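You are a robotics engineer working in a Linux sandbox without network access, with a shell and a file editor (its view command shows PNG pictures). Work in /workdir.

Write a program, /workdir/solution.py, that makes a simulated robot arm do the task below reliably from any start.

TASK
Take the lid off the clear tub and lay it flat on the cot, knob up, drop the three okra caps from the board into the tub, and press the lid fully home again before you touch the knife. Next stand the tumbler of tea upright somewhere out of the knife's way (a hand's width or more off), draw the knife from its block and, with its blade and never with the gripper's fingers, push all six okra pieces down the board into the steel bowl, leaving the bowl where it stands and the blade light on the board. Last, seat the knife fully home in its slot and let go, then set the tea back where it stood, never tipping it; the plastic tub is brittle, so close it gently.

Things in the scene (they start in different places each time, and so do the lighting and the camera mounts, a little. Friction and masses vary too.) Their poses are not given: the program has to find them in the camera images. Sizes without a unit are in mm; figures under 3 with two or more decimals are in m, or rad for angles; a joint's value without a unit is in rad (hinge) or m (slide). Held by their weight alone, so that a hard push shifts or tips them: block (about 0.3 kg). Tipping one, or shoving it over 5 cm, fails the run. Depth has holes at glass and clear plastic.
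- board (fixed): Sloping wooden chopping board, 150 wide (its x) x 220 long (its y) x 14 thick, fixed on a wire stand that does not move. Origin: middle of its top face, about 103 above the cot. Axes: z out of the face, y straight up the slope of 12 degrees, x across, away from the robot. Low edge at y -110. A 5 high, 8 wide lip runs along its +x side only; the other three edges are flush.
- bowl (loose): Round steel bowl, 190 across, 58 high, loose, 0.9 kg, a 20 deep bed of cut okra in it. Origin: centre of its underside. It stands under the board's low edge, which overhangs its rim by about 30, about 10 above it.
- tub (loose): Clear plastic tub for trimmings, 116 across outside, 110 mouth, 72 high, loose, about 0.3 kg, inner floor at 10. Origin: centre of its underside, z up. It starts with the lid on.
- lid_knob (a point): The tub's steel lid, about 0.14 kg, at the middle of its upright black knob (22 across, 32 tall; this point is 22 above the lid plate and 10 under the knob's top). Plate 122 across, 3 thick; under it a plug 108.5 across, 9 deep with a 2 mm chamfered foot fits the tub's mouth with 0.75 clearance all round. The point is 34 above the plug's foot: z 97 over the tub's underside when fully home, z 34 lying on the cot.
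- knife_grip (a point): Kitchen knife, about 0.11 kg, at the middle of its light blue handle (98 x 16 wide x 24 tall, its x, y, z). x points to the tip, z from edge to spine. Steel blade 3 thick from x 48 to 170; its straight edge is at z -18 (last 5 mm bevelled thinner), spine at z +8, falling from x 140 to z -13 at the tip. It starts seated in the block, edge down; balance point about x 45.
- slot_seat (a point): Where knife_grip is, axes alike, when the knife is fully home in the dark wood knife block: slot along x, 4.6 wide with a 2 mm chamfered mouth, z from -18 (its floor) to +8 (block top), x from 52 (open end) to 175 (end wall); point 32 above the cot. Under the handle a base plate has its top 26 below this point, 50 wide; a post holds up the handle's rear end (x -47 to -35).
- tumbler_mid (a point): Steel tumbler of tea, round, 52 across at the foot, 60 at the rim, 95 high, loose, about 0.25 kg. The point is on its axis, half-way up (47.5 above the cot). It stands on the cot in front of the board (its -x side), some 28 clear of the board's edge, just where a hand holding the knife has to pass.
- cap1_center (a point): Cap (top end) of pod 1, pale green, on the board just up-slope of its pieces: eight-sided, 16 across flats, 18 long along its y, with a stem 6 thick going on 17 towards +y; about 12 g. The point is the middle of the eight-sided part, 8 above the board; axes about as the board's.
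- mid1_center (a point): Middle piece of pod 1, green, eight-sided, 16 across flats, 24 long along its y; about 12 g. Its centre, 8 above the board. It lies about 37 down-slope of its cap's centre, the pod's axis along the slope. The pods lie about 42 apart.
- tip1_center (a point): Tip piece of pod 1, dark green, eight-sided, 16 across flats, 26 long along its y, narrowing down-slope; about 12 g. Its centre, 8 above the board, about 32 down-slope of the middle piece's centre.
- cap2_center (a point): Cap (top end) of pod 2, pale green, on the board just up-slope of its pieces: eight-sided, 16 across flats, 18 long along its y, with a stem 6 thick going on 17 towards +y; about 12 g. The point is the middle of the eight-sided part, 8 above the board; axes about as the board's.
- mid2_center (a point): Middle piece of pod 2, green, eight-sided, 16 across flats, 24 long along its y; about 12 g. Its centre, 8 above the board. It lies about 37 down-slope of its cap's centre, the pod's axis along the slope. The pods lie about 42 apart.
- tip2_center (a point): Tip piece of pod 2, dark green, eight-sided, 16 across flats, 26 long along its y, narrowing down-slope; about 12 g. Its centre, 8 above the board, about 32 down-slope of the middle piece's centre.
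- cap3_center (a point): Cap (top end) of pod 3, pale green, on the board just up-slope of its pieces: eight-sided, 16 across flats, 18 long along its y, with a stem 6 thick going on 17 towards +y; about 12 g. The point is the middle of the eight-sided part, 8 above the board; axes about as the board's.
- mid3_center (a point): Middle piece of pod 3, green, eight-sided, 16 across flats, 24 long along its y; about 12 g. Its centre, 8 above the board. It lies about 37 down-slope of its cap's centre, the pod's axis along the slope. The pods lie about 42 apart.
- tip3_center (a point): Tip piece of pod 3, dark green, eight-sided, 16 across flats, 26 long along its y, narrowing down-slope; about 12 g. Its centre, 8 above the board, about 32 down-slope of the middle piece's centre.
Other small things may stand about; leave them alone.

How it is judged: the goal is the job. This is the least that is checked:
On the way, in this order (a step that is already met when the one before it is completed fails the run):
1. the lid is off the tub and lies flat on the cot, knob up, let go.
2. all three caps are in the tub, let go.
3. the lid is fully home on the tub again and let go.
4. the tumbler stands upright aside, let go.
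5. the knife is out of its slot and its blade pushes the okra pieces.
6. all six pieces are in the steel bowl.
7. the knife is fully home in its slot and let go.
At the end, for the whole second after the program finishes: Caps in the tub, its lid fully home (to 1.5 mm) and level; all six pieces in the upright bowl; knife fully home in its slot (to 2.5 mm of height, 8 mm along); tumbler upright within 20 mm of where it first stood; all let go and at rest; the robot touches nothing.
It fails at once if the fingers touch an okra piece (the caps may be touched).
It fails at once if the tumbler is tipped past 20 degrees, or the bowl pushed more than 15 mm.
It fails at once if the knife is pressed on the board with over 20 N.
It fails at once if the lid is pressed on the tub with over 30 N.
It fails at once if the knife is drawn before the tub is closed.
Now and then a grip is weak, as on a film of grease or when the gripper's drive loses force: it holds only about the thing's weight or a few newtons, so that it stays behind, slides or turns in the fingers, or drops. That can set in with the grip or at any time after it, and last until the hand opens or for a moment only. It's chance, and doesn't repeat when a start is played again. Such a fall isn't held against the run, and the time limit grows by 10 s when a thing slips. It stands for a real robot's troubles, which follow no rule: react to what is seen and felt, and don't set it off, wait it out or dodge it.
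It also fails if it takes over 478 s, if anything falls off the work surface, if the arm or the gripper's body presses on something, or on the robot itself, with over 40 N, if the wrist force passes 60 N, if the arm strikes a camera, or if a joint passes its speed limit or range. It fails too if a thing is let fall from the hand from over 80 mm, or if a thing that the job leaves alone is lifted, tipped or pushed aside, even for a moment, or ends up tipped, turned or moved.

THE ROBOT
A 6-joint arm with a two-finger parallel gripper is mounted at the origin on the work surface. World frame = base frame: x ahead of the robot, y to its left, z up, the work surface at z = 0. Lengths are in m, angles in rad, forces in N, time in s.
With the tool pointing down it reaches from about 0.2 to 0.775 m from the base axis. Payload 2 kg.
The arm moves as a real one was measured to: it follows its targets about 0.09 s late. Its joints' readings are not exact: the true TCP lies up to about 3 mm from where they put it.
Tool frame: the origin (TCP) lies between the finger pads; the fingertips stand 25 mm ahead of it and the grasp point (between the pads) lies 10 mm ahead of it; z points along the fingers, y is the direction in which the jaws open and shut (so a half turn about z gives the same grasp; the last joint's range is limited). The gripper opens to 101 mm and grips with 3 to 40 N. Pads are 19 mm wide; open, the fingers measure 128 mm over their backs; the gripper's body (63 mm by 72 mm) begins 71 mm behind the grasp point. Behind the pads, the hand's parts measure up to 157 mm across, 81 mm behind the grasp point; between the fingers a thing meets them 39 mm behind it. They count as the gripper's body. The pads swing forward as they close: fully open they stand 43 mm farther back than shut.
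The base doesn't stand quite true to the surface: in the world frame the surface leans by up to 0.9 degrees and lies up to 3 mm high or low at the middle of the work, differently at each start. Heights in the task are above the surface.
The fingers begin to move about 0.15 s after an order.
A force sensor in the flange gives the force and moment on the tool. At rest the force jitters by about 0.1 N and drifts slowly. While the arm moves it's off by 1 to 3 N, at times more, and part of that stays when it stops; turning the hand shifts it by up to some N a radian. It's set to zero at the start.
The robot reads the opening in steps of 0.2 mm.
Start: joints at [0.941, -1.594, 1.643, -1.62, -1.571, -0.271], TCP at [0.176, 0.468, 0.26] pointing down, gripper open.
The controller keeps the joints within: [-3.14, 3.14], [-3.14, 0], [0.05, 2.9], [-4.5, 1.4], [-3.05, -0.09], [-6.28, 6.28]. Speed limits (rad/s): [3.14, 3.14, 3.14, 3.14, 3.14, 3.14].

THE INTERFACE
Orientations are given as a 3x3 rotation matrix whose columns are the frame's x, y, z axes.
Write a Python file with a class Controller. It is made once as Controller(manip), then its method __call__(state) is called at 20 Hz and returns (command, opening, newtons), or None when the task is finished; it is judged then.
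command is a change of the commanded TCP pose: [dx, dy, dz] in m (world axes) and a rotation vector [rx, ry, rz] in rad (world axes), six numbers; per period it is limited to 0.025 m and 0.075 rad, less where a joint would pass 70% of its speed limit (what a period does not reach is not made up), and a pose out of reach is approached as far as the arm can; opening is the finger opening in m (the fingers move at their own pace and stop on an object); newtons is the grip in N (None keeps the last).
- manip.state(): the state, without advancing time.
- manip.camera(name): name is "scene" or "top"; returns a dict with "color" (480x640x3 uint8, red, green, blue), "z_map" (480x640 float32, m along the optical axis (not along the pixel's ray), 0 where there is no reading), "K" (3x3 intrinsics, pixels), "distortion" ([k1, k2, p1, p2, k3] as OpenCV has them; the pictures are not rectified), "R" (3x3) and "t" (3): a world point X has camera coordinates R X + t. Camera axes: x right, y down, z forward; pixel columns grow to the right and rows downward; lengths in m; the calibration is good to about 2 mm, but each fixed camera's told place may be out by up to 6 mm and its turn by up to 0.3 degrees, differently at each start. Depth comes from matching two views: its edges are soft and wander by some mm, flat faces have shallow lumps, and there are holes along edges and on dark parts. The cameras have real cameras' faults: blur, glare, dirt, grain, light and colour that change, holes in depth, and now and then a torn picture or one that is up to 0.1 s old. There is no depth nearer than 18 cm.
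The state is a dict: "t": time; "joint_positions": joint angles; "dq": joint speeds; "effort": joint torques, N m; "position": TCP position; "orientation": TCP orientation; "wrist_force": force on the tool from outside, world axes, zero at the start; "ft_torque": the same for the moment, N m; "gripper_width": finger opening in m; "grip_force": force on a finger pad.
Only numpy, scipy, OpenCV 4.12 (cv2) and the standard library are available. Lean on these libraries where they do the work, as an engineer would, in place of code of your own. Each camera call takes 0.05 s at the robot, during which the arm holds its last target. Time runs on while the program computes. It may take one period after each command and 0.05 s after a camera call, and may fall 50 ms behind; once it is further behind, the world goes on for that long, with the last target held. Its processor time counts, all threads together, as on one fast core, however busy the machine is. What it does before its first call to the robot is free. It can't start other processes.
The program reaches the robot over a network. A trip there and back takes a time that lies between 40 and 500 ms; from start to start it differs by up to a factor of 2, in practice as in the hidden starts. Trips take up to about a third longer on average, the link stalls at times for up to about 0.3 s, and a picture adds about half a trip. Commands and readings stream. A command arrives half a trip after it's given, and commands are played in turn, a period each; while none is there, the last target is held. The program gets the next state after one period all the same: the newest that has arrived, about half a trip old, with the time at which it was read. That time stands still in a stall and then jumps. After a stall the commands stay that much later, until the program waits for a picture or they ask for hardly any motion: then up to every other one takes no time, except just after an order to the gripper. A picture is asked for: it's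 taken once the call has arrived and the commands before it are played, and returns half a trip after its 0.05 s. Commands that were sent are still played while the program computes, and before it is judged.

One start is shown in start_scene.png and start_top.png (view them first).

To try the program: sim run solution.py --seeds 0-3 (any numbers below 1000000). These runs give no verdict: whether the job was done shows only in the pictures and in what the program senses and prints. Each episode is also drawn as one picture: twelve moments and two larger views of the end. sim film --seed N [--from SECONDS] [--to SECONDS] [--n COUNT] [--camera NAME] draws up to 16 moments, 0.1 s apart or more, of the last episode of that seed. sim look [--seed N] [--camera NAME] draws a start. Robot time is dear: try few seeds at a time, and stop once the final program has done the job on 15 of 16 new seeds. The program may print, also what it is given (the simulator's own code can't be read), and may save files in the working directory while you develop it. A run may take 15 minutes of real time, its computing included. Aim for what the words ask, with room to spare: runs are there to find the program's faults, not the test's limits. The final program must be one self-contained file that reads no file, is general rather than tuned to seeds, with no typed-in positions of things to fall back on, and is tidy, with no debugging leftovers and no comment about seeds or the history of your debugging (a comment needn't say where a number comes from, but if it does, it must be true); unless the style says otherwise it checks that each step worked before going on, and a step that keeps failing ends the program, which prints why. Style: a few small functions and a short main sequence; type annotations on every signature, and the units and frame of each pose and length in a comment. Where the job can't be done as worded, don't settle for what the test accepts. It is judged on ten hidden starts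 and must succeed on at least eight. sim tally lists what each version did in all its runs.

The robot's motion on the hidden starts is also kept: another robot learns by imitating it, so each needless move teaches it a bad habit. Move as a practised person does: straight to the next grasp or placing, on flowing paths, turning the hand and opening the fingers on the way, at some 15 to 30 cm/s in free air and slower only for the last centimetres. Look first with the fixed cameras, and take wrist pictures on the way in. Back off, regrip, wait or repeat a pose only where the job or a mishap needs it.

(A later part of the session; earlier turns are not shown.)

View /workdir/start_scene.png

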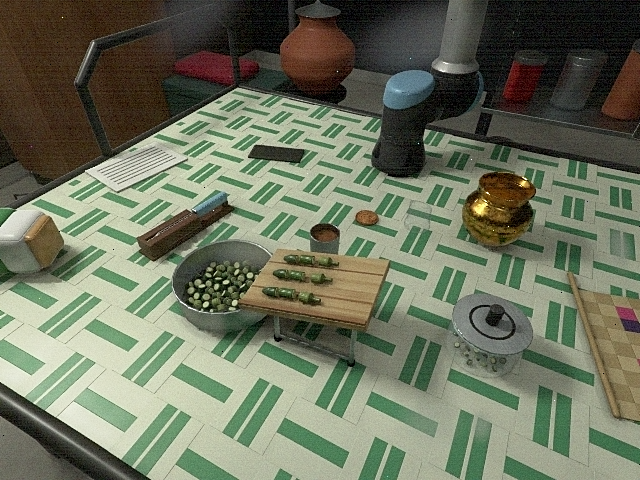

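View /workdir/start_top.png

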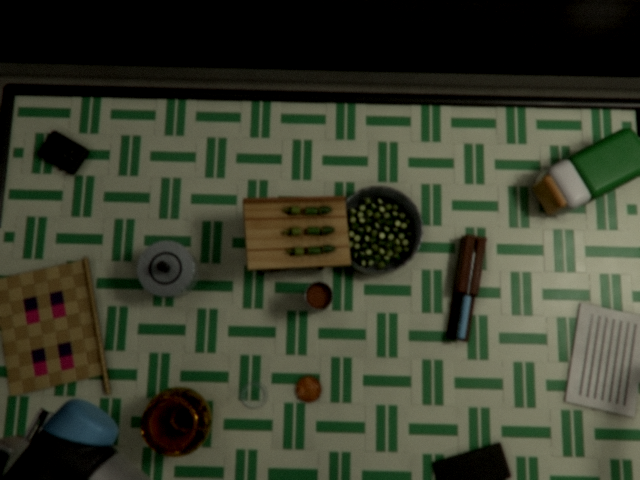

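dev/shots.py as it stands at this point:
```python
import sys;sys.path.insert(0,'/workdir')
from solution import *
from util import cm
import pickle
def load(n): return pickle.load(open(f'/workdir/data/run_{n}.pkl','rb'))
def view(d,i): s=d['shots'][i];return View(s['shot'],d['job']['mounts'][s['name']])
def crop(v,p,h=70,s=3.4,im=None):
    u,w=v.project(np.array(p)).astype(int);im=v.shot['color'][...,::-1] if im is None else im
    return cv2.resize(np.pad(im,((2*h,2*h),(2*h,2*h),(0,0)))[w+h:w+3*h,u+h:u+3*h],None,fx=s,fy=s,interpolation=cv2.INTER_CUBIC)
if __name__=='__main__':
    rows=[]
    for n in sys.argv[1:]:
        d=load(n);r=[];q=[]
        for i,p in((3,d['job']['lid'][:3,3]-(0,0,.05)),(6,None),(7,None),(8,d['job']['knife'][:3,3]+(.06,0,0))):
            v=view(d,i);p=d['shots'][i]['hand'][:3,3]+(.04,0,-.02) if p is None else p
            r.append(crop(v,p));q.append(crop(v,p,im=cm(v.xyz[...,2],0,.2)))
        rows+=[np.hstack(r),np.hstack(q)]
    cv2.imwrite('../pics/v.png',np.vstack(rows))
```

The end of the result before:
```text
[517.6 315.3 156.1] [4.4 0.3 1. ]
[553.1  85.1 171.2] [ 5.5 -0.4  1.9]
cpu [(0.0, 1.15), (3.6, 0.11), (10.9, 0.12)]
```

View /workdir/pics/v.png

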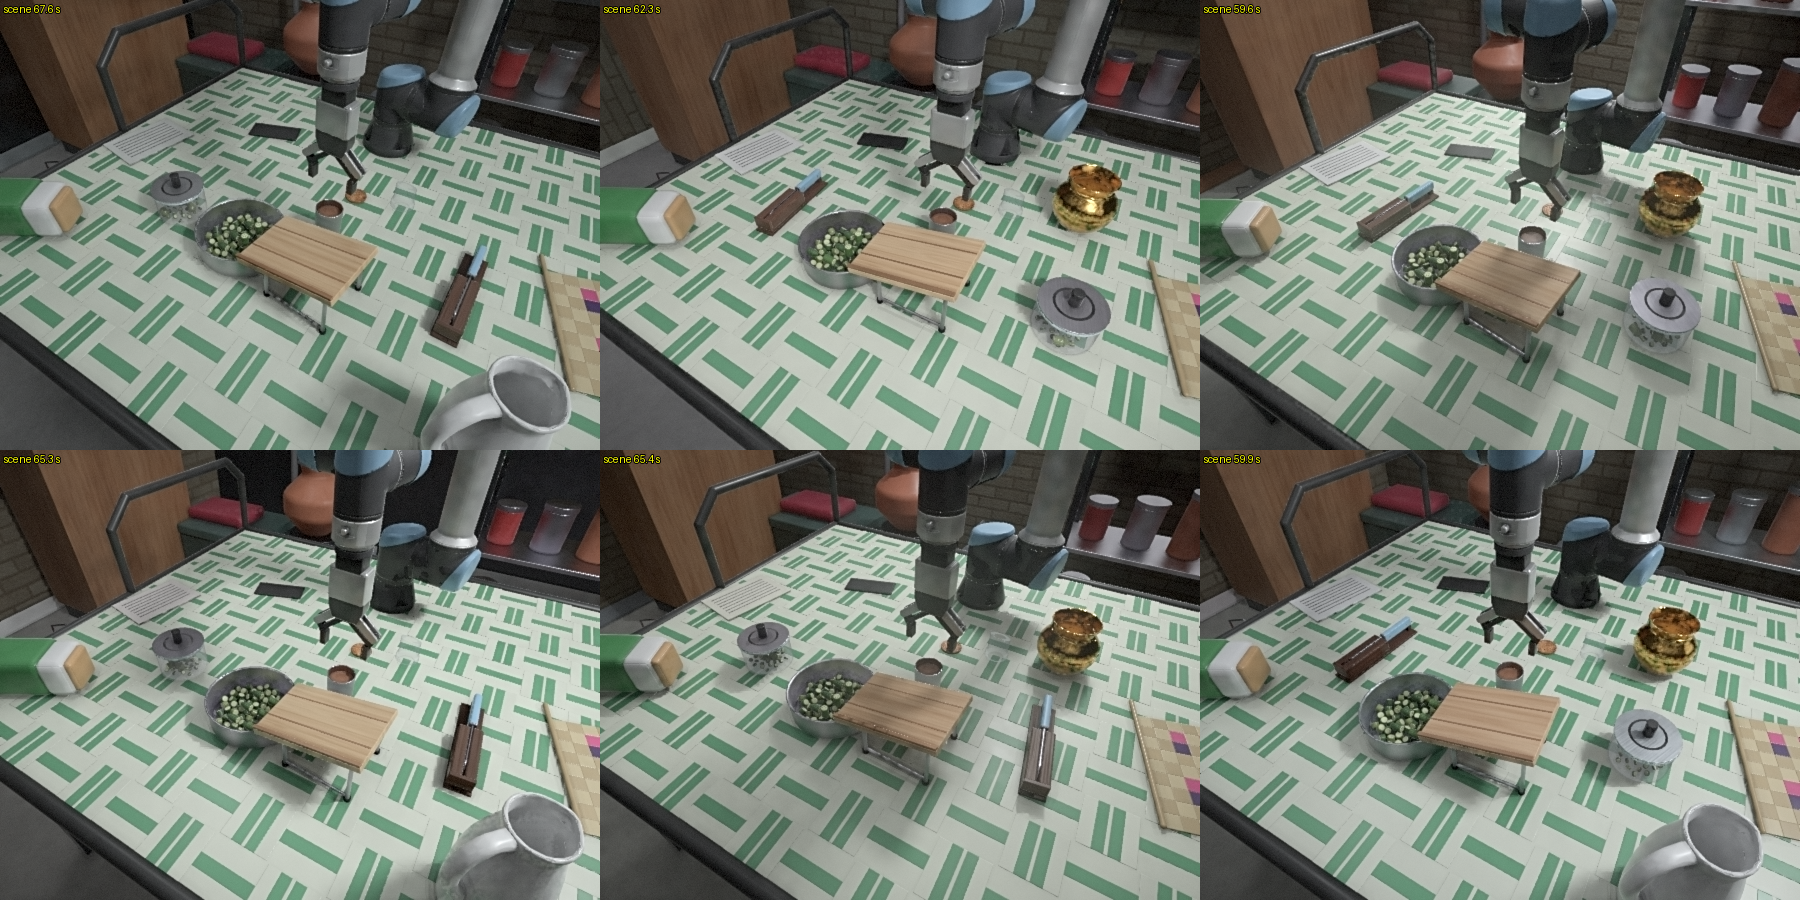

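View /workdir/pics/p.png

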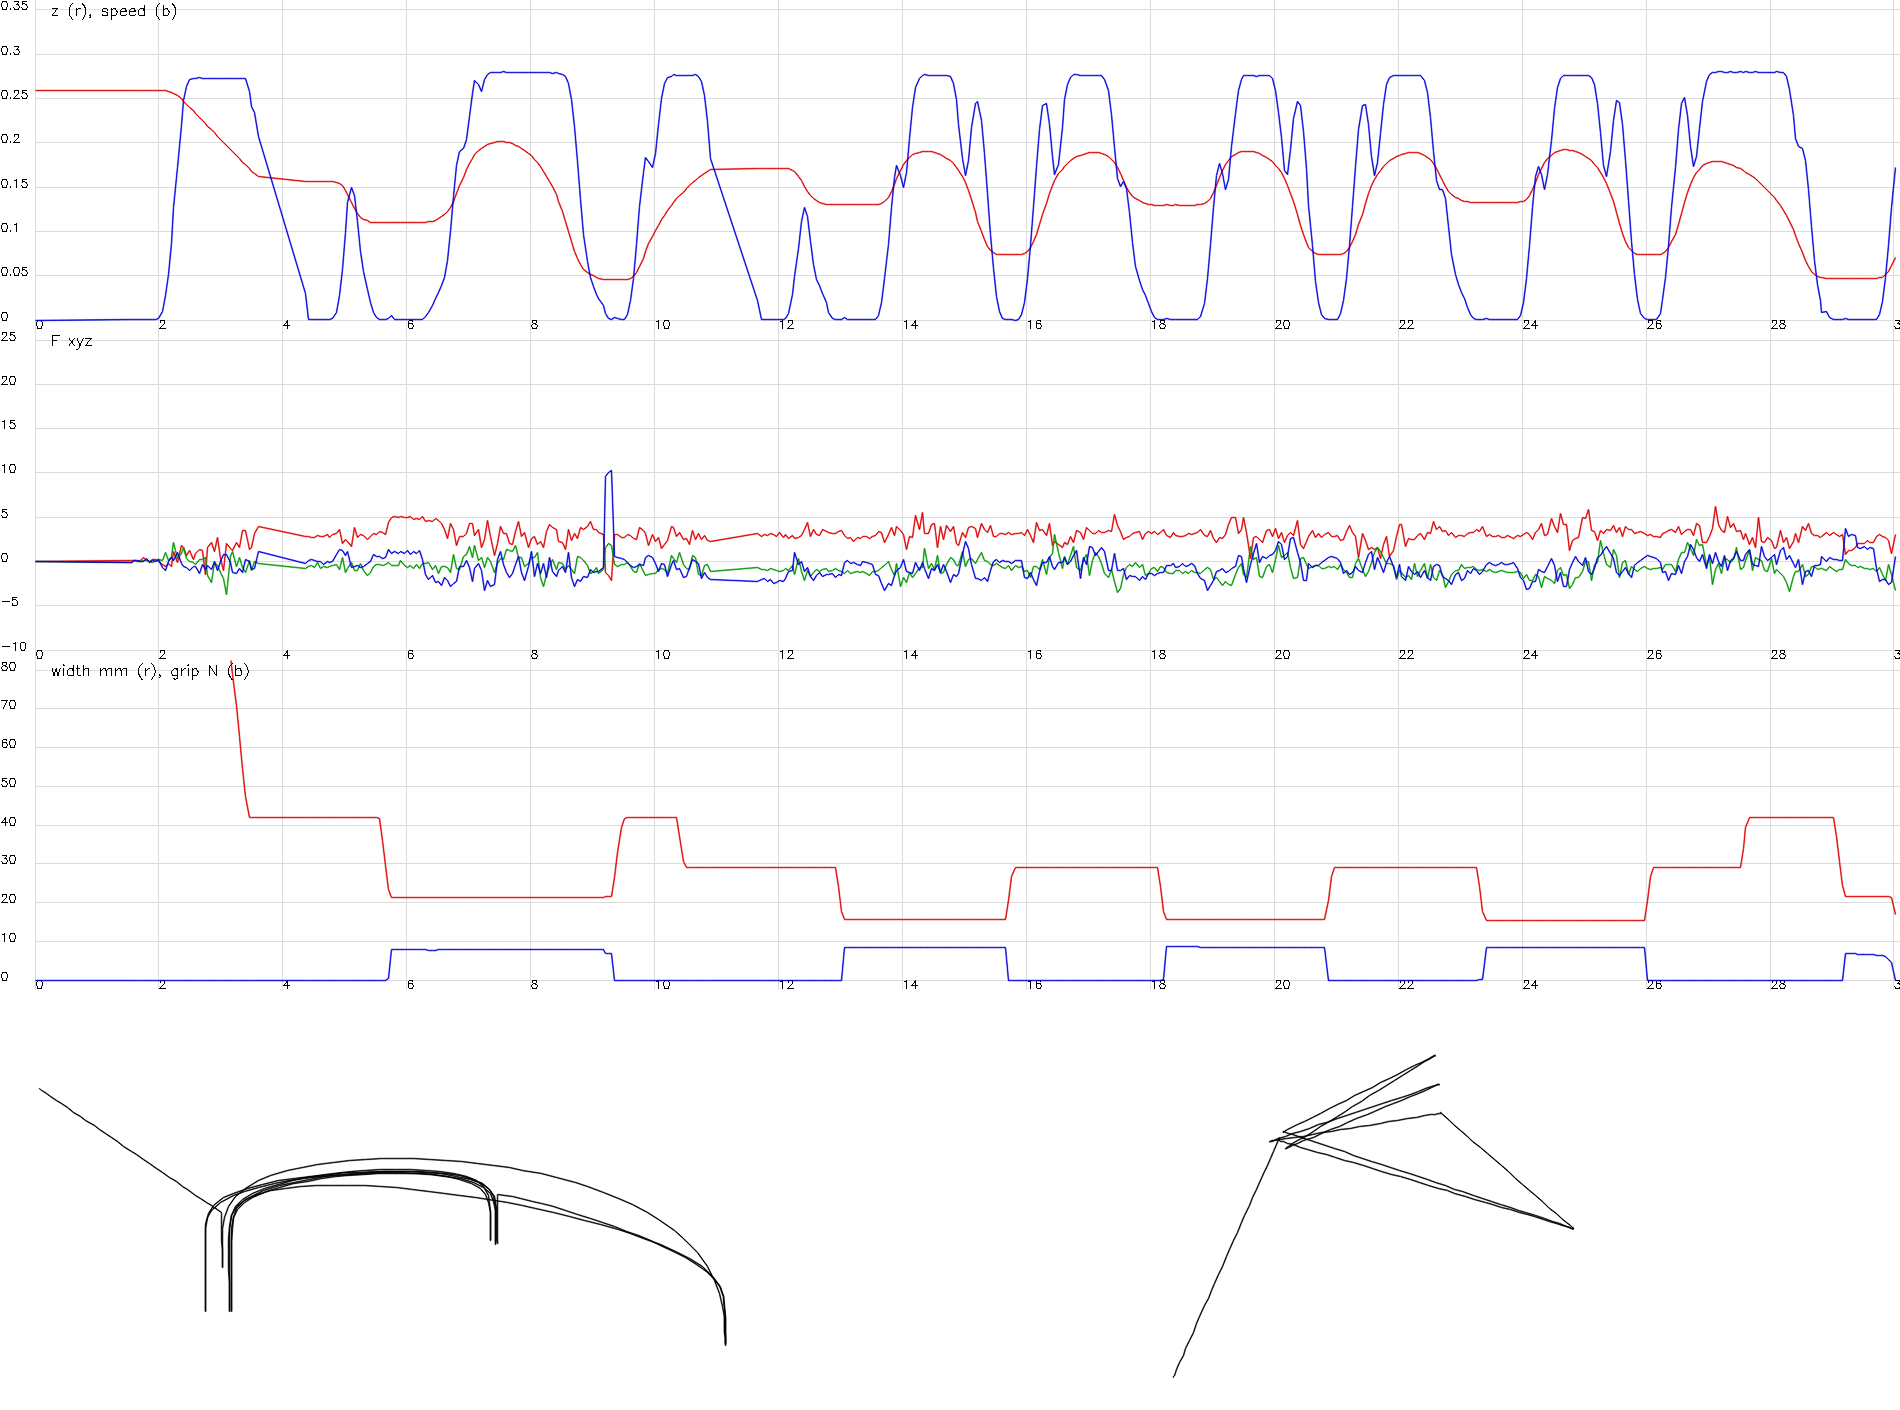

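```bash
cd /workdir/dev; cat > t6.py <<'E'
from shots import *
np.set_printoptions(precision=1,suppress=True,linewidth=220)
def ringscore(views,plate,R=.033,w=.0025):
    step, slack = 0.0005, 24;h=R+.021
    window = grid((-h, h+1e-4), (-h, h+1e-4), 0, step)
    off_ring = (np.hypot(window[..., 0], window[..., 1])[slack:-slack, slack:-slack] - R) / w
    ridge = np.float32((off_ring ** 2 - 1) * np.exp(-off_ring ** 2 / 2))
    match = np.mean([cv2.matchTemplate(view.sample(view.tone, apply(plate, window))[..., 0], ridge,cv2.TM_CCOEFF_NORMED) for view in views], axis=0)
    _, score, _, (column, row) = cv2.minMaxLoc(match)
    return np.array([(row-slack)*.5,(column-slack)*.5,score*100])
def rim(v,c):
    P=v.xyz[abs(v.xyz[...,2]-.071)<.007][:,:2]-c[:2];P=P[np.hypot(*P.T)<.085]
    r=optimize.least_squares(lambda u:np.hypot(*(P-u).T)-.0565,(0,0),loss='cauchy',f_scale=.002,x_scale=.001)
    return np.r_[r.x*1e3,len(P)]
def handle(v,seat):
    P=apply(inverse(seat),v.xyz[v.solid]);P=P[(abs(P[:,1])<.007)&(abs(P[:,0]+.02)<.06)&(P[:,2]>-.008)&(P[:,2]<.08)]
    a,c=np.polyfit(P[:,0],P[:,2],1);Q=P[P[:,2]-a*P[:,0]-c>-.003];a,c=np.polyfit(Q[:,0],Q[:,2],1)
    return np.r_[np.percentile(Q[:,0],2)*1e3,c*1e3,np.degrees(a),len(Q)]
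def blade(v,hand):
    P=apply(inverse(hand@inverse(KNIFE_GRASP.tool)),v.xyz[v.solid])-(.035,0,0);P=P[(abs(P[:,1])<.007)&(abs(np.hypot(P[:,0],P[:,2])-.08)<.03)&(P[:,0]>.02)&(P[:,2]>-.028)]
    return np.r_[np.degrees(np.percentile(np.arctan2(P[:,2],P[:,0]),(10,50,90))),np.median(P[:,1])*1e3,len(P)]
for n in '3009 4705 9786 0549 1777 3672 7526 1741 7181'.split():
    d=load(n);j=d['job'];V=[view(d,i) for i in range(len(d['shots']))];lid=j['lid'][:3,3]
    print(n,lid*1e3,'rim',rim(V[3],lid),ringscore([V[3]],pose((*lid[:2],.072)),.0565),'nolid',ringscore([V[3]],pose((*lid[:2],.075)))[2])
    rest=apply(inverse(j['base']),[l['state']['position'] for l in d['log'] if l['where'][-2:][0].startswith('wait') and 'release' in l['where'][1]][5])
    rest=np.array([l['cmd'][:3,3] for l in d['log'] if 'release' in l['where'][1]][0])+j['sightings'][0][1]
    f=fit_lid([V[3]],np.r_[rest[:2],.034]);print('   rest',(f[:3,3]-np.r_[rest[:2],.034])*1e3,np.degrees(f[:2,2]),ringscore([V[3]],f@pose((0,0,-.022))))
    if len(V)<10: continue
    for i in(1,4,5,6,9):
        f=fit_lid([V[i]],lid);print('   lid',(f[:3,3]-lid)*1e3,np.degrees(f[:2,2]),round(ringscore([V[i]],f@pose((0,0,-.022)))[2]),end='')
    print('\n   handle',*[handle(V[i],j['knife']) for i in(1,3,4,8,9)])
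    print('   block',*[(lambda f:np.r_[(inverse(j['knife'])@f)[:2,3]*1e3,np.degrees(yaw_of(f)-yaw_of(j['knife']))])(snap([V[i]],j['knife'],BLOCK,True)[0]) for i in(1,6,9)])
    print('   blade',*[blade(V[i],d['shots'][i]['hand']) for i in(6,7)])
    print('   tumbler',*[(lambda r:np.r_[(r[0]-j['tumbler'])[:2,3]*1e3,r[1]*100])(snap([V[i]],j['tumbler'],TUMBLER)) for i in(1,4,5,6,9)],'okra',[len(find_okra([V[i]],j['board'])) for i in range(1,10)])
E
python3 t6.py
```

```text
3009 [500.1 342.8  95.8] rim [  2.   -0.6 252. ] [ 4.5 -1.5  9.9] nolid 7.028548419475555
   rest [-1.8  0.9 -0.7] [0.5 1.1] [ 0.   0.  35.1]
   lid [ 0.  -0.1 -0. ] [ 0.1 -0.2] 45   lid [-0.9  0.7  4.1] [3.  3.1] 47   lid [-0.8  0.6  4.3] [3.1 2.8] 46   lid [-0.9  0.6  4.2] [2.8 2.9] 48   lid [-0.9  0.6  4.2] [2.8 3. ] 47
   handle [-37.8   7.9  -1.1  83. ] [-35.9   8.4  -0.6  53. ] [-39.6   7.7   0.1  70. ] [-44.    7.9   0.3  68. ] [-39.2   8.5  -2.8  48. ]
   block [-0.4  1.1 -0.1] [-0.2  1.6 -0.3] [-0.4  1.9 -0.4]
   blade [ -5.7   0.2   4.4   0.8 216. ] [ -6.6  -0.8   4.2   0.8 237. ]
   tumbler [ 0.1  0.3 69.7] [ 0.4  0.5 72.6] [ 2.  -5.  19.6] [ 0.6 -4.8 30. ] [-0.9 -0.2 73.7] okra [4820, 4625, 4741, 3368, 3257, 2314, 34, 0, 28]
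4705 [ 543.5 -353.    96.4] rim [  0.5   2.1 131. ] [5.  5.5 5.2] nolid 5.451144278049469
   rest [-2.  -1.7 -1.7] [ 0.  -0.6] [ 0.   0.  14.7]
   lid [0.4 0.4 0. ] [ 0.9 -0.3] 21   lid [-0.9 -0.2 -0.5] [ 0.4 -0.4] 15   lid [-0.6 -0.2 -0.3] [ 0.9 -0.5] 18   lid [0.5 0.6 0.3] [ 1.3 -1. ] 14   lid [-0.6 -0.4 -0.3] [ 1.1 -0.9] 15
   handle [-43.    8.8  -0.6 196. ] [-38.6   8.8  -1.7 184. ] [-40.    9.8  -0.4 192. ] [-43.7   8.7  -0.7 188. ] [-42.1   9.2   0.1 193. ]
   block [ 0.3 -0.6  0.2] [ 0.5 -0.7  0.2] [ 0.2 -0.4  0.1]
   blade [-10.2  -3.6  -0.1   0.3 135. ] [-11.8  -4.8  76.7  -0.4 210. ]
   tumbler [ 0.4 -0.2 68.6] [ 0.7  0.3 68.7] [ 1.3 -2.3 17.3] [-7.8 -2.9 30.9] [-0.   0.4 69. ] okra [4622, 4695, 4671, 3401, 3182, 3217, 47, 37, 47]
9786 [ 545.  -315.1   95.7] rim [  0.4   2.  101. ] [ 1.5 -5.  11.9] nolid 3.986845910549164
   rest [ 0.2 -0.7 -1.2] [-0.9 -1.7] [ 0.  0. 22.]
   lid [-0.6 -0.2  0. ] [1.  0.7] 40   lid [ 0.2 -0.   0.4] [ 1.9 -1.4] 38   lid [-0.4 -0.1  0. ] [ 1.5 -0.3] 40   lid [-0.9 -0.7 -0.5] [ 0.2 -0.6] 40   lid [-0.6 -0.8 -0.5] [ 1.  -0.8] 40
   handle [-38.7   9.1  -0.5 200. ] [-39.    9.2   0.2 216. ] [-44.5   8.8   1.6 145. ] [-43.6   8.9  -0.8 213. ] [-44.2  10.    0.4 191. ]
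   block [ 0.4 -0.1  0. ] [ 0.3 -0.1 -0. ] [ 0.5  0.1 -0.1]
   blade [-11.7  -4.1   1.3   4.  255. ] [-10.5  -2.9   0.8   5.7 185. ]
   tumbler [-0.   0.4 71.7] [-0.3  0.1 76.3] [ 3.9 -7.5 21.1] [-9.8 -2.1 37.8] [-0.6  0.6 73.9] okra [5017, 5056, 5433, 3422, 3411, 2250, 140, 72, 68]
0549 [525.  326.8  96.5] rim [  2.1   0.8 291. ] [-6.  -1.5  8.5] nolid 5.50236850976944
   rest [-1.1  0.  -0.1] [-0.2  0. ] [ 0.   0.  37.1]
   lid [-0.   0.4 -0. ] [-0.  -0.4] 49   lid [-1.8  0.5 -0.2] [ 0.4 -0. ] 51   lid [-2.   0.3 -0.1] [ 0.1 -0.5] 50   lid [-1.9  0.3  0. ] [ 0.4 -0.5] 50   lid [-1.8  0.4  0.1] [ 0.6 -0.3] 50
   handle [-40.    7.2   2.   75. ] [-32.1   7.8   3.8  63. ] [-37.2   7.9   7.   52. ] [-38.4   7.    3.8  75. ] [-37.6   7.4   5.1  82. ]
   block [0.2 0.5 0.2] [ 0.2 -0.3  0.3] [0.  0.  0.2]
   blade [-14.8  -8.3  -4.3   3.5 225. ] [ -5.4   0.3   5.4   3.8 206. ]
   tumbler [ 0.7  0.6 70.4] [ 0.4  0.6 71.4] [ 8.2  0.2 20. ] [-14.2  18.2  25.2] [-0.   0.4 69.1] okra [5141, 5228, 5357, 3624, 3551, 3105, 0, 0, 0]
1777 [521.7 327.5  96.9] rim [  1.9  -0.  285. ] [ 5.   0.5 14.6] nolid 5.996698513627052
   rest [-1.8  0.  -0.9] [1.9 0. ] [ 0.   0.  30.4]
   lid [-0.3  0.1 -0.1] [0.5 0.3] 40   lid [-1.9  0.2 -0.4] [0.2 0.5] 41   lid [-2.2  0.1 -0.6] [-0.5  0.2] 43   lid [-1.7  0.1 -0.5] [-0.5  0.2] 42   lid [-1.7  0.2 -0.4] [-0.6  0.4] 41
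   handle [-38.3   8.1  -0.9  65. ] [-43.6   6.9   2.   66. ] [-42.4   6.8   2.6  45. ] [-40.4   7.3   1.3  88. ] [-43.3   8.1   0.8  52. ]
   block [-0.4  1.4 -0.3] [ 0.4  0.7 -0. ] [-0.4  1.2 -0.3]
   blade [ -7.5  -1.6   2.8   3.3 259. ] [ -8.8  -1.9   3.2   3.8 257. ]
   tumbler [ 1.6  0.9 63.7] [ 0.7  1.4 58.4] [-5.9  1.   7.6] [ -8.4 -11.4  40.2] [ 0.5  1.2 57.5] okra [4396, 4312, 4527, 2969, 3102, 2120, 90, 0, 0]
3672 [ 557.  -346.9   96.5] rim [ 1.5  1.8 98. ] [4.  2.5 9.1] nolid 6.13991916179657
   rest [-1.4 -0.5 -0.7] [ 1.6 -0.1] [ 0.   0.  23.7]
   lid [0.4 0.4 0. ] [-0.1 -0.1] 26   lid [-1.   0.6  0. ] [-0.1  0.3] 18   lid [-1.7  1.5  0.4] [-1.8  1.3] 26   lid [-1.9 -0.2 -0.4] [-1.1 -0.6] 16   lid [-1.4  0.9  0.2] [-0.9 -0.4] 14
   handle [-37.3  10.6  -3.2 171. ] [-35.2  10.2  -2.2 172. ] [-38.4   9.7  -2.2 186. ] [-36.5  10.2  -1.  192. ] [-39.5  10.   -1.2 193. ]
   block [ 0.4  0.4 -0.2] [ 0.9  0.8 -0.4] [ 0.5  0.7 -0.4]
   blade [ -9.1  -2.2   3.3  -1.  202. ] [ -6.7  -1.8   2.6  -0.4 205. ]
   tumbler [ 0.2  0.3 71.2] [ 1.1  0.4 71.9] [-2.4  1.5 17.4] [-12.9   2.7  40.6] [ 0.3  0.1 68.7] okra [5024, 4919, 4798, 3520, 3480, 2704, 58, 76, 94]
7526 [ 555.6 -359.3   96.4] rim [  2.1   1.7 123. ] [ 5.5  5.5 14.3] nolid 6.843772530555725
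   rest [-1.5 -1.5 -1.4] [-0. -0.] [ 0.   0.  19.5]
   lid [-0.2 -0.2  0. ] [0.7 0.7] 24   lid [0.2 1.  0.5] [1.8 1.3] 21   lid [-0.1  0.6  0.4] [1.1 0.4] 22   lid [-0.   0.1  0.4] [ 1.3 -1. ] 22   lid [-1.   0.5  0. ] [0.1 1.3] 23
   handle [-38.   11.   -0.3 184. ] [-41.4  11.1   1.9 189. ] [-30.7  11.4  -0.6 173. ] [-41.9  10.9   1.9 184. ] [-43.8  10.    1.1 180. ]
   block [ 0.2  0.8 -0.3] [ 0.8  0.6 -0.3] [ 0.4  0.5 -0.2]
   blade [ -4.7   0.5   5.9   1.4 182. ] [ -4.2   1.5   6.4   2.5 208. ]
   tumbler [ 0.4  0.1 63.4] [-0.   0.3 70.3] [ 4.5 -4.7 16.6] [ 5.8 -4.7 26.3] [-0.3  0.3 69.4] okra [4284, 4209, 4189, 3051, 3029, 2379, 52, 0, 40]
1741 [500.4 312.1  96.2] rim [  3.   -1.9 257. ] [6.5 1.  6.2] nolid 6.02351501584053
   rest [-1.4  0.1 -1. ] [-0.9  0.3] [ 0.   0.  33.4]
   lid [-0.4  0.1 -0. ] [-1.1  0.4] 45   lid [-1.5 -0.3 -0.1] [-0.1  0.6] 46   lid [-1.6 -0.2 -0. ] [-0.2  0.8] 46   lid [-1.  -0.3  0.1] [-0.1  0.5] 46   lid [-1.2 -0.4  0.2] [-0.6  0.3] 46
   handle [-40.    7.5   2.9  84. ] [-41.1   6.7  -1.2 107. ] [-39.5   7.4  -0.4  80. ] [-40.3   8.    1.1  91. ] [-42.8   7.1   0.2  94. ]
   block [-0.2  1.  -0.1] [0.2 0.1 0.3] [-0.2  1.2 -0.3]
   blade [ -9.   -1.4   2.4   4.2 190. ] [ -9.6  -3.5   1.7   4.9 232. ]
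   tumbler [-0.3  0.4 72. ] [-0.   0.3 76.5] [ 16.1 -23.6  24.4] [-13.7 -18.2  44.1] [-0.2  0.3 73.7] okra [4635, 4453, 4502, 3355, 3330, 3342, 121, 142, 121]
7181 [517.6 315.3  96.2] rim [  3.2  -0.4 280. ] [ 7.   0.5 11. ] nolid 6.88289999961853
   rest [1.6 0.4 0.2] [-0.9 -1.4] [ 0.   0.  19.6]
```

```bash
cd /workdir/dev; cat > seg.py <<'E'
from shots import *
np.set_printoptions(precision=2,suppress=True,linewidth=220)
d=load(sys.argv[1]);B=inverse(d['job']['base']);a=list(map(float,sys.argv[2:]))
for t0,t1 in zip(a[::2],a[1::2]):
    for l in d['log']:
        s=l['state']
        if t0<s['t']<t1: print(round(s['t'],2),apply(B,s['position'])*1e3,round(s['gripper_width']*1e3,1),round(s['grip_force'],1),s['wrist_force'],s['ft_torque'])
    print()
E
python3 seg.py 3009 4.4 5.6 6.8 7.4 26.3 27.3 28.4 29.5; python3 seg.py 4705 33.7 34.7;python3 seg.py 0549 29.6 30.6
```

```text
4.44 [499.35 344.2  107.26] 42.0 0.0 [-1.99  0.24 -0.25] [-0.01  0.06  0.  ]
4.49 [499.38 344.21 107.12] 42.0 0.0 [-2.2   0.48 -0.25] [-0.03  0.07 -0.01]
4.55 [499.41 344.23 107.12] 39.1 0.0 [-1.93  0.48  0.19] [0.   0.06 0.  ]
4.59 [499.42 344.22 107.12] 33.8 0.0 [-1.83  0.39 -0.11] [-0.01  0.06  0.  ]
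4.64 [499.42 344.23 107.13] 27.5 0.0 [-1.9   0.08  0.15] [-0.    0.07  0.01]
4.69 [499.72 344.21 107.3 ] 21.4 7.9 [-5.16 -0.79  8.38] [-0.17  1.08  0.02]
4.74 [499.66 344.22 107.38] 21.6 7.0 [-1.33  0.05  2.12] [-0.14 -0.25 -0.01]
4.79 [499.66 344.22 107.38] 21.6 7.0 [-1.23 -0.08  2.22] [-0.13 -0.25 -0.  ]
4.84 [499.67 344.23 107.38] 21.6 7.0 [-1.18  0.37  2.39] [-0.12 -0.25 -0.  ]
4.89 [499.66 344.22 107.37] 21.6 7.0 [-1.08  0.12  1.9 ] [-0.12 -0.23  0.  ]
4.94 [499.66 344.22 107.38] 21.6 7.0 [-1.08  0.09  2.36] [-0.12 -0.24  0.  ]
4.99 [499.66 344.22 107.37] 21.6 7.0 [-0.99 -0.18  2.3 ] [-0.12 -0.23  0.  ]
5.04 [499.64 344.21 107.44] 21.6 6.8 [-0.79 -0.    0.06] [-0.   -0.43 -0.01]
5.09 [499.49 344.16 107.58] 21.6 6.7 [-1.18  0.35 -1.87] [-0.05 -0.28 -0.  ]
5.14 [499.41 344.13 108.27] 21.6 6.7 [-1.88 -0.32 -2.99] [-0.08 -0.29  0.01]
5.19 [499.41 344.11 109.55] 21.6 6.7 [-1.71 -0.97 -1.74] [-0.07 -0.25  0.02]
5.24 [499.42 344.12 111.25] 21.6 6.7 [-1.04 -0.29 -1.93] [-0.07 -0.23 -0.01]
5.29 [499.43 344.13 113.18] 21.6 6.7 [-1.12 -0.09 -2.1 ] [-0.04 -0.18  0.  ]
5.34 [499.37 344.14 115.36] 21.6 6.7 [-2.19  0.51 -1.75] [-0.02  0.05 -0.  ]
5.39 [499.27 344.16 118.17] 21.6 6.7 [-2.26  0.92 -2.76] [-0.    0.04 -0.  ]
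5.44 [499.19 344.12 122.26] 21.6 6.7 [-2.48  0.11 -2.02] [-0.03  0.04  0.01]
5.5 [499.15 344.11 129.41] 21.6 6.7 [-3.1  -0.33 -2.91] [0.   0.03 0.02]
5.54 [499.15 344.09 136.29] 21.6 6.7 [-2.13  0.62 -1.81] [-0.01  0.06  0.01]

6.84 [395.15 213.37  48.58] 21.6 6.7 [-1.88  0.22 -1.27] [-0.    0.06 -0.  ]
6.89 [395.19 213.39  46.63] 21.6 6.7 [-1.96  0.2   0.06] [-0.01  0.06 -0.  ]
6.94 [395.23 213.4   45.03] 21.6 6.7 [-2.22  0.45 -0.92] [-0.02  0.08  0.03]
6.99 [395.23 213.41  43.83] 21.6 6.6 [-6.1   0.03  8.6 ] [-0.08  1.37  0.01]
7.05 [395.25 213.48  43.18] 21.6 6.8 [-6.55 -0.27  8.78] [-0.02  1.5   0.05]
7.09 [395.26 213.51  42.98] 21.6 6.9 [-7.17  0.52  8.69] [-0.01  1.56  0.03]
7.15 [395.26 213.53  42.89] 21.6 6.9 [-7.69  0.11  9.86] [-0.06  1.77  0.01]
7.19 [395.32 213.5   42.85] 23.6 0.0 [-1.86  0.37  0.32] [-0.03  0.02  0.01]
7.24 [395.35 213.43  42.72] 29.6 0.0 [-1.87  0.75 -0.11] [0.02 0.07 0.01]
7.29 [395.35 213.41  42.68] 36.0 0.0 [-2.3   0.87 -0.14] [-0.02  0.07  0.01]
7.34 [395.33 213.4   42.65] 41.6 0.0 [-1.96  0.34 -0.06] [-0.    0.05 -0.02]

26.34 [395.24 213.39  44.58] 42.0 0.0 [-2.18 -0.06 -0.27] [-0.02  0.07  0.01]
26.39 [395.26 213.38  44.23] 42.0 0.0 [-2.15  0.12  0.34] [-0.02  0.08  0.01]
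26.44 [395.29 213.39  44.14] 42.0 0.0 [-2.29  0.07  0.24] [-0.01  0.08  0.01]
26.49 [395.32 213.4   44.13] 40.1 0.0 [-2.27  0.24  0.22] [-0.02  0.07  0.01]
26.55 [395.33 213.4   44.13] 32.8 0.0 [-2.39 -0.23 -0.25] [-0.01  0.07  0.01]
26.59 [395.33 213.41  44.14] 27.5 0.0 [-2.65 -0.21  0.19] [-0.02  0.07  0.  ]
26.64 [395.33 213.41  44.13] 21.4 8.5 [-5.93  0.11  7.63] [-0.04  0.97  0.02]
26.69 [395.33 213.42  44.19] 21.6 6.9 [-3.38  0.12  2.05] [-0.04  0.38  0.01]
26.74 [395.33 213.42  44.19] 21.6 6.9 [-3.49  0.12  1.95] [-0.05  0.36  0.  ]
26.79 [395.33 213.42  44.19] 21.6 6.9 [-3.56  0.07  1.67] [-0.04  0.35  0.01]
26.84 [395.34 213.42  44.2 ] 21.6 6.9 [-3.48 -0.03  2.14] [-0.05  0.38  0.01]
26.89 [395.33 213.42  44.19] 21.6 6.9 [-3.41  0.18  2.04] [-0.05  0.37  0.02]
26.92 [395.33 213.42  44.19] 21.6 6.9 [-3.41 -0.08  1.91] [-0.05  0.38  0.01]
26.92 [395.33 213.42  44.19] 21.6 6.9 [-3.41 -0.08  1.91] [-0.05  0.38  0.01]
26.92 [395.33 213.42  44.19] 21.6 6.9 [-3.41 -0.08  1.91] [-0.05  0.38  0.01]
26.92 [395.33 213.42  44.19] 21.6 6.9 [-3.41 -0.08  1.91] [-0.05  0.38  0.01]
27.14 [395.28 213.38  48.3 ] 21.6 6.6 [-1.81 -0.03 -0.98] [0.   0.04 0.01]
27.2 [395.37 213.4   49.21] 21.6 6.6 [-2.45  0.38 -1.04] [0.   0.06 0.  ]
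27.24 [395.33 213.39  49.36] 21.6 6.6 [-2.06  1.06 -1.3 ] [0.01 0.05 0.01]
27.29 [395.27 213.39  49.4 ] 21.6 6.6 [-1.55  0.81 -1.93] [0.02 0.01 0.  ]

28.44 [498.79 343.39 153.75] 21.6 6.6 [-3.41  0.16 -1.23] [ 0.08 -0.02  0.01]
28.49 [499.18 343.99 144.19] 21.6 6.6 [-2.11 -0.09 -2.57] [0.04 0.02 0.02]
28.54 [499.17 344.11 135.94] 21.6 6.6 [-2.29 -0.14 -2.32] [0.   0.05 0.  ]
28.6 [499.13 344.12 128.87] 21.6 6.6 [-1.63  0.41 -3.13] [ 0.02  0.05 -0.  ]
28.65 [499.13 344.12 124.73] 21.6 6.6 [-1.1   0.56 -1.26] [0.01 0.06 0.01]
28.69 [499.18 344.13 122.3 ] 21.6 6.6 [-2.02  0.63 -1.47] [-0.01  0.06  0.02]
28.74 [499.26 344.16 120.03] 21.6 6.6 [-3.    0.86 -0.7 ] [ 0.03  0.07 -0.01]
28.79 [499.31 344.18 118.01] 21.6 6.6 [-2.49  0.21 -0.91] [-0.    0.06  0.01]
28.84 [499.34 344.2  116.02] 21.6 6.6 [-2.58  0.2  -1.6 ] [0.02 0.06 0.  ]
28.89 [499.35 344.2  114.04] 21.6 6.7 [-1.78 -0.16  0.01] [ 0.01 -0.05  0.02]
28.94 [499.61 344.26 112.27] 21.6 7.6 [0.36 1.81 3.43] [ 0.36 -0.45  0.  ]
28.99 [499.81 344.35 110.56] 21.6 7.0 [ 1.22 -0.73  7.29] [-0.3  -0.73  0.  ]
29.05 [499.96 344.36 108.93] 21.6 7.0 [-1.8   0.28  9.31] [-0.09  0.06 -0.  ]
29.1 [499.95 344.39 107.75] 21.9 7.0 [-1.32 -0.04  9.55] [-0.05  0.04 -0.  ]
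29.14 [499.94 344.41 107.08] 21.9 7.0 [-1.16 -0.39  9.47] [-0.04  0.05  0.01]
29.2 [499.94 344.4  106.64] 21.9 7.0 [-1.74 -0.39  9.45] [-0.04  0.08 -0.01]
29.24 [499.94 344.41 106.54] 21.9 7.0 [-2.   -0.28  9.41] [-0.07  0.13 -0.  ]
29.29 [499.95 344.42 106.54] 21.9 7.0 [-1.88 -0.57  9.38] [-0.11  0.19 -0.  ]
29.34 [499.84 344.38 106.41] 23.8 0.0 [-2.15  0.84  0.83] [0.02 0.08 0.  ]
29.39 [499.49 344.26 105.87] 29.9 0.0 [-2.56  0.49 -0.4 ] [-0.01  0.1  -0.01]
29.44 [499.42 344.23 105.69] 36.2 0.0 [-2.2   0.36 -0.15] [-0.    0.06  0.01]

33.73 [ 536.3  -354.65  147.1 ] 21.6 6.7 [ 1.72  2.52 -1.92] [-0.04 -0.1  -0.03]
33.77 [ 536.5  -354.83  141.53] 21.6 6.7 [ 2.84  3.04 -3.  ] [-0.03 -0.05 -0.03]
33.83 [ 536.55 -354.83  135.55] 21.6 6.7 [ 2.7   2.66 -2.46] [ 0.   -0.03 -0.02]
33.88 [ 536.57 -354.83  132.62] 21.6 6.7 [ 1.87  2.31 -1.09] [-0.   -0.03 -0.04]
33.93 [ 536.65 -354.86  129.71] 21.6 6.7 [ 1.82  2.06 -0.87] [ 0.01 -0.04 -0.03]
33.98 [ 536.7  -354.91  127.66] 21.6 6.7 [ 2.56  1.93 -1.69] [-0.02 -0.03 -0.04]
34.03 [ 536.73 -354.92  125.68] 21.6 6.7 [ 2.19  2.09 -2.02] [-0.   -0.03 -0.03]
34.08 [ 536.74 -354.93  123.7 ] 21.6 6.6 [ 1.85  2.85 -1.71] [ 0.01 -0.04 -0.02]
34.12 [ 536.75 -354.94  122.38] 21.6 6.6 [ 1.54  2.9  -1.49] [ 0.02 -0.03 -0.04]
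34.17 [ 536.74 -354.94  120.4 ] 21.6 6.6 [ 2.17  2.35 -1.96] [-0.01 -0.02 -0.02]
34.23 [ 536.74 -354.93  117.96] 21.6 6.6 [ 2.07  1.84 -1.14] [ 0.   -0.1  -0.03]
34.28 [ 536.8  -354.98  116.75] 21.6 6.4 [-1.15  4.64  9.69] [ 0.76  0.99 -0.04]
34.33 [ 536.81 -355.12  116.25] 21.6 6.5 [-1.46  3.81  9.71] [ 0.57  1.04 -0.05]
34.38 [ 536.83 -355.18  115.98] 21.6 6.6 [-1.46  3.71  9.97] [ 0.53  1.06 -0.04]
34.42 [ 536.83 -355.21  115.91] 21.6 6.6 [-1.42  3.97  9.78] [ 0.57  1.11 -0.05]
34.48 [ 536.84 -355.22  115.91] 21.6 6.6 [-1.6   4.31 10.13] [ 0.62  1.14 -0.05]
34.52 [ 536.84 -355.22  115.91] 21.6 6.6 [-1.71  4.13 10.01] [ 0.61  1.14 -0.03]
34.58 [ 536.84 -355.22  115.91] 21.6 6.6 [-1.56  4.19 10.28] [ 0.59  1.13 -0.05]
34.62 [ 536.84 -355.23  115.92] 21.6 6.6 [-1.73  4.52 10.34] [ 0.6   1.14 -0.01]
34.68 [ 536.84 -355.06  115.42] 28.7 0.0 [1.86 2.27 0.32] [ 0.01 -0.03 -0.02]

29.63 [525.36 325.17 126.67] 21.6 6.4 [-0.4   0.31 -3.79] [-0.    0.03  0.03]
29.68 [525.4  325.18 123.34] 21.6 6.4 [-0.04  0.43 -2.78] [ 0.01  0.01 -0.01]
29.73 [525.48 325.2  120.93] 21.6 6.4 [-0.56  0.64 -2.29] [-0.01  0.03  0.01]
29.77 [525.52 325.22 119.19] 21.6 6.4 [-0.44  0.93 -2.15] [-0.    0.01  0.01]
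29.82 [525.57 325.24 117.22] 21.6 6.4 [-1.01  0.02 -2.42] [ 0.01  0.02 -0.  ]
29.88 [525.61 325.24 115.26] 21.6 6.4 [-0.09 -0.15 -1.49] [ 0.01  0.02 -0.01]
29.93 [525.93 325.32 113.23] 21.6 7.9 [2.86 0.43 3.31] [ 0.11 -0.59  0.01]
29.98 [525.88 325.31 111.28] 21.6 4.9 [-0.83 -0.3  -1.73] [ 0.03  0.13 -0.01]
30.03 [525.75 325.29 109.29] 21.6 5.0 [ 1.04  1.39 -0.6 ] [ 0.19 -0.34  0.01]
30.08 [525.7  325.26 107.84] 21.6 5.9 [-3.47 -0.55  7.44] [-0.27  0.88  0.  ]
30.12 [525.72 325.31 107.32] 21.6 6.0 [-4.05 -1.24  8.34] [-0.3   1.14  0.  ]
30.18 [525.72 325.37 106.91] 21.6 6.1 [-4.22 -0.99  8.5 ] [-0.27  1.18  0.  ]
30.23 [525.72 325.4  106.74] 21.6 6.1 [-4.5  -1.04  8.42] [-0.31  1.25 -0.  ]
30.28 [525.72 325.4  106.72] 21.6 6.1 [-4.59 -1.13  8.93] [-0.34  1.33 -0.  ]
30.33 [525.73 325.4  106.72] 21.6 6.1 [-4.88 -1.24  8.25] [-0.35  1.33  0.01]
30.38 [525.73 325.4  106.73] 21.6 6.1 [-4.58 -1.07  8.05] [-0.35  1.3   0.  ]
30.43 [525.72 325.4  106.72] 21.6 6.1 [-4.41 -1.15  8.14] [-0.36  1.31  0.  ]
30.48 [525.74 325.36 106.5 ] 25.5 0.0 [-0.47 -0.49 -0.58] [-0.    0.    0.02]
30.53 [525.7  325.29 106.24] 33.0 0.0 [-1.01 -0.27 -0.54] [-0.01  0.04  0.01]
30.58 [525.69 325.29 106.16] 39.4 0.0 [-0.92 -0.22 -0.32] [-0.01  0.04  0.  ]
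```

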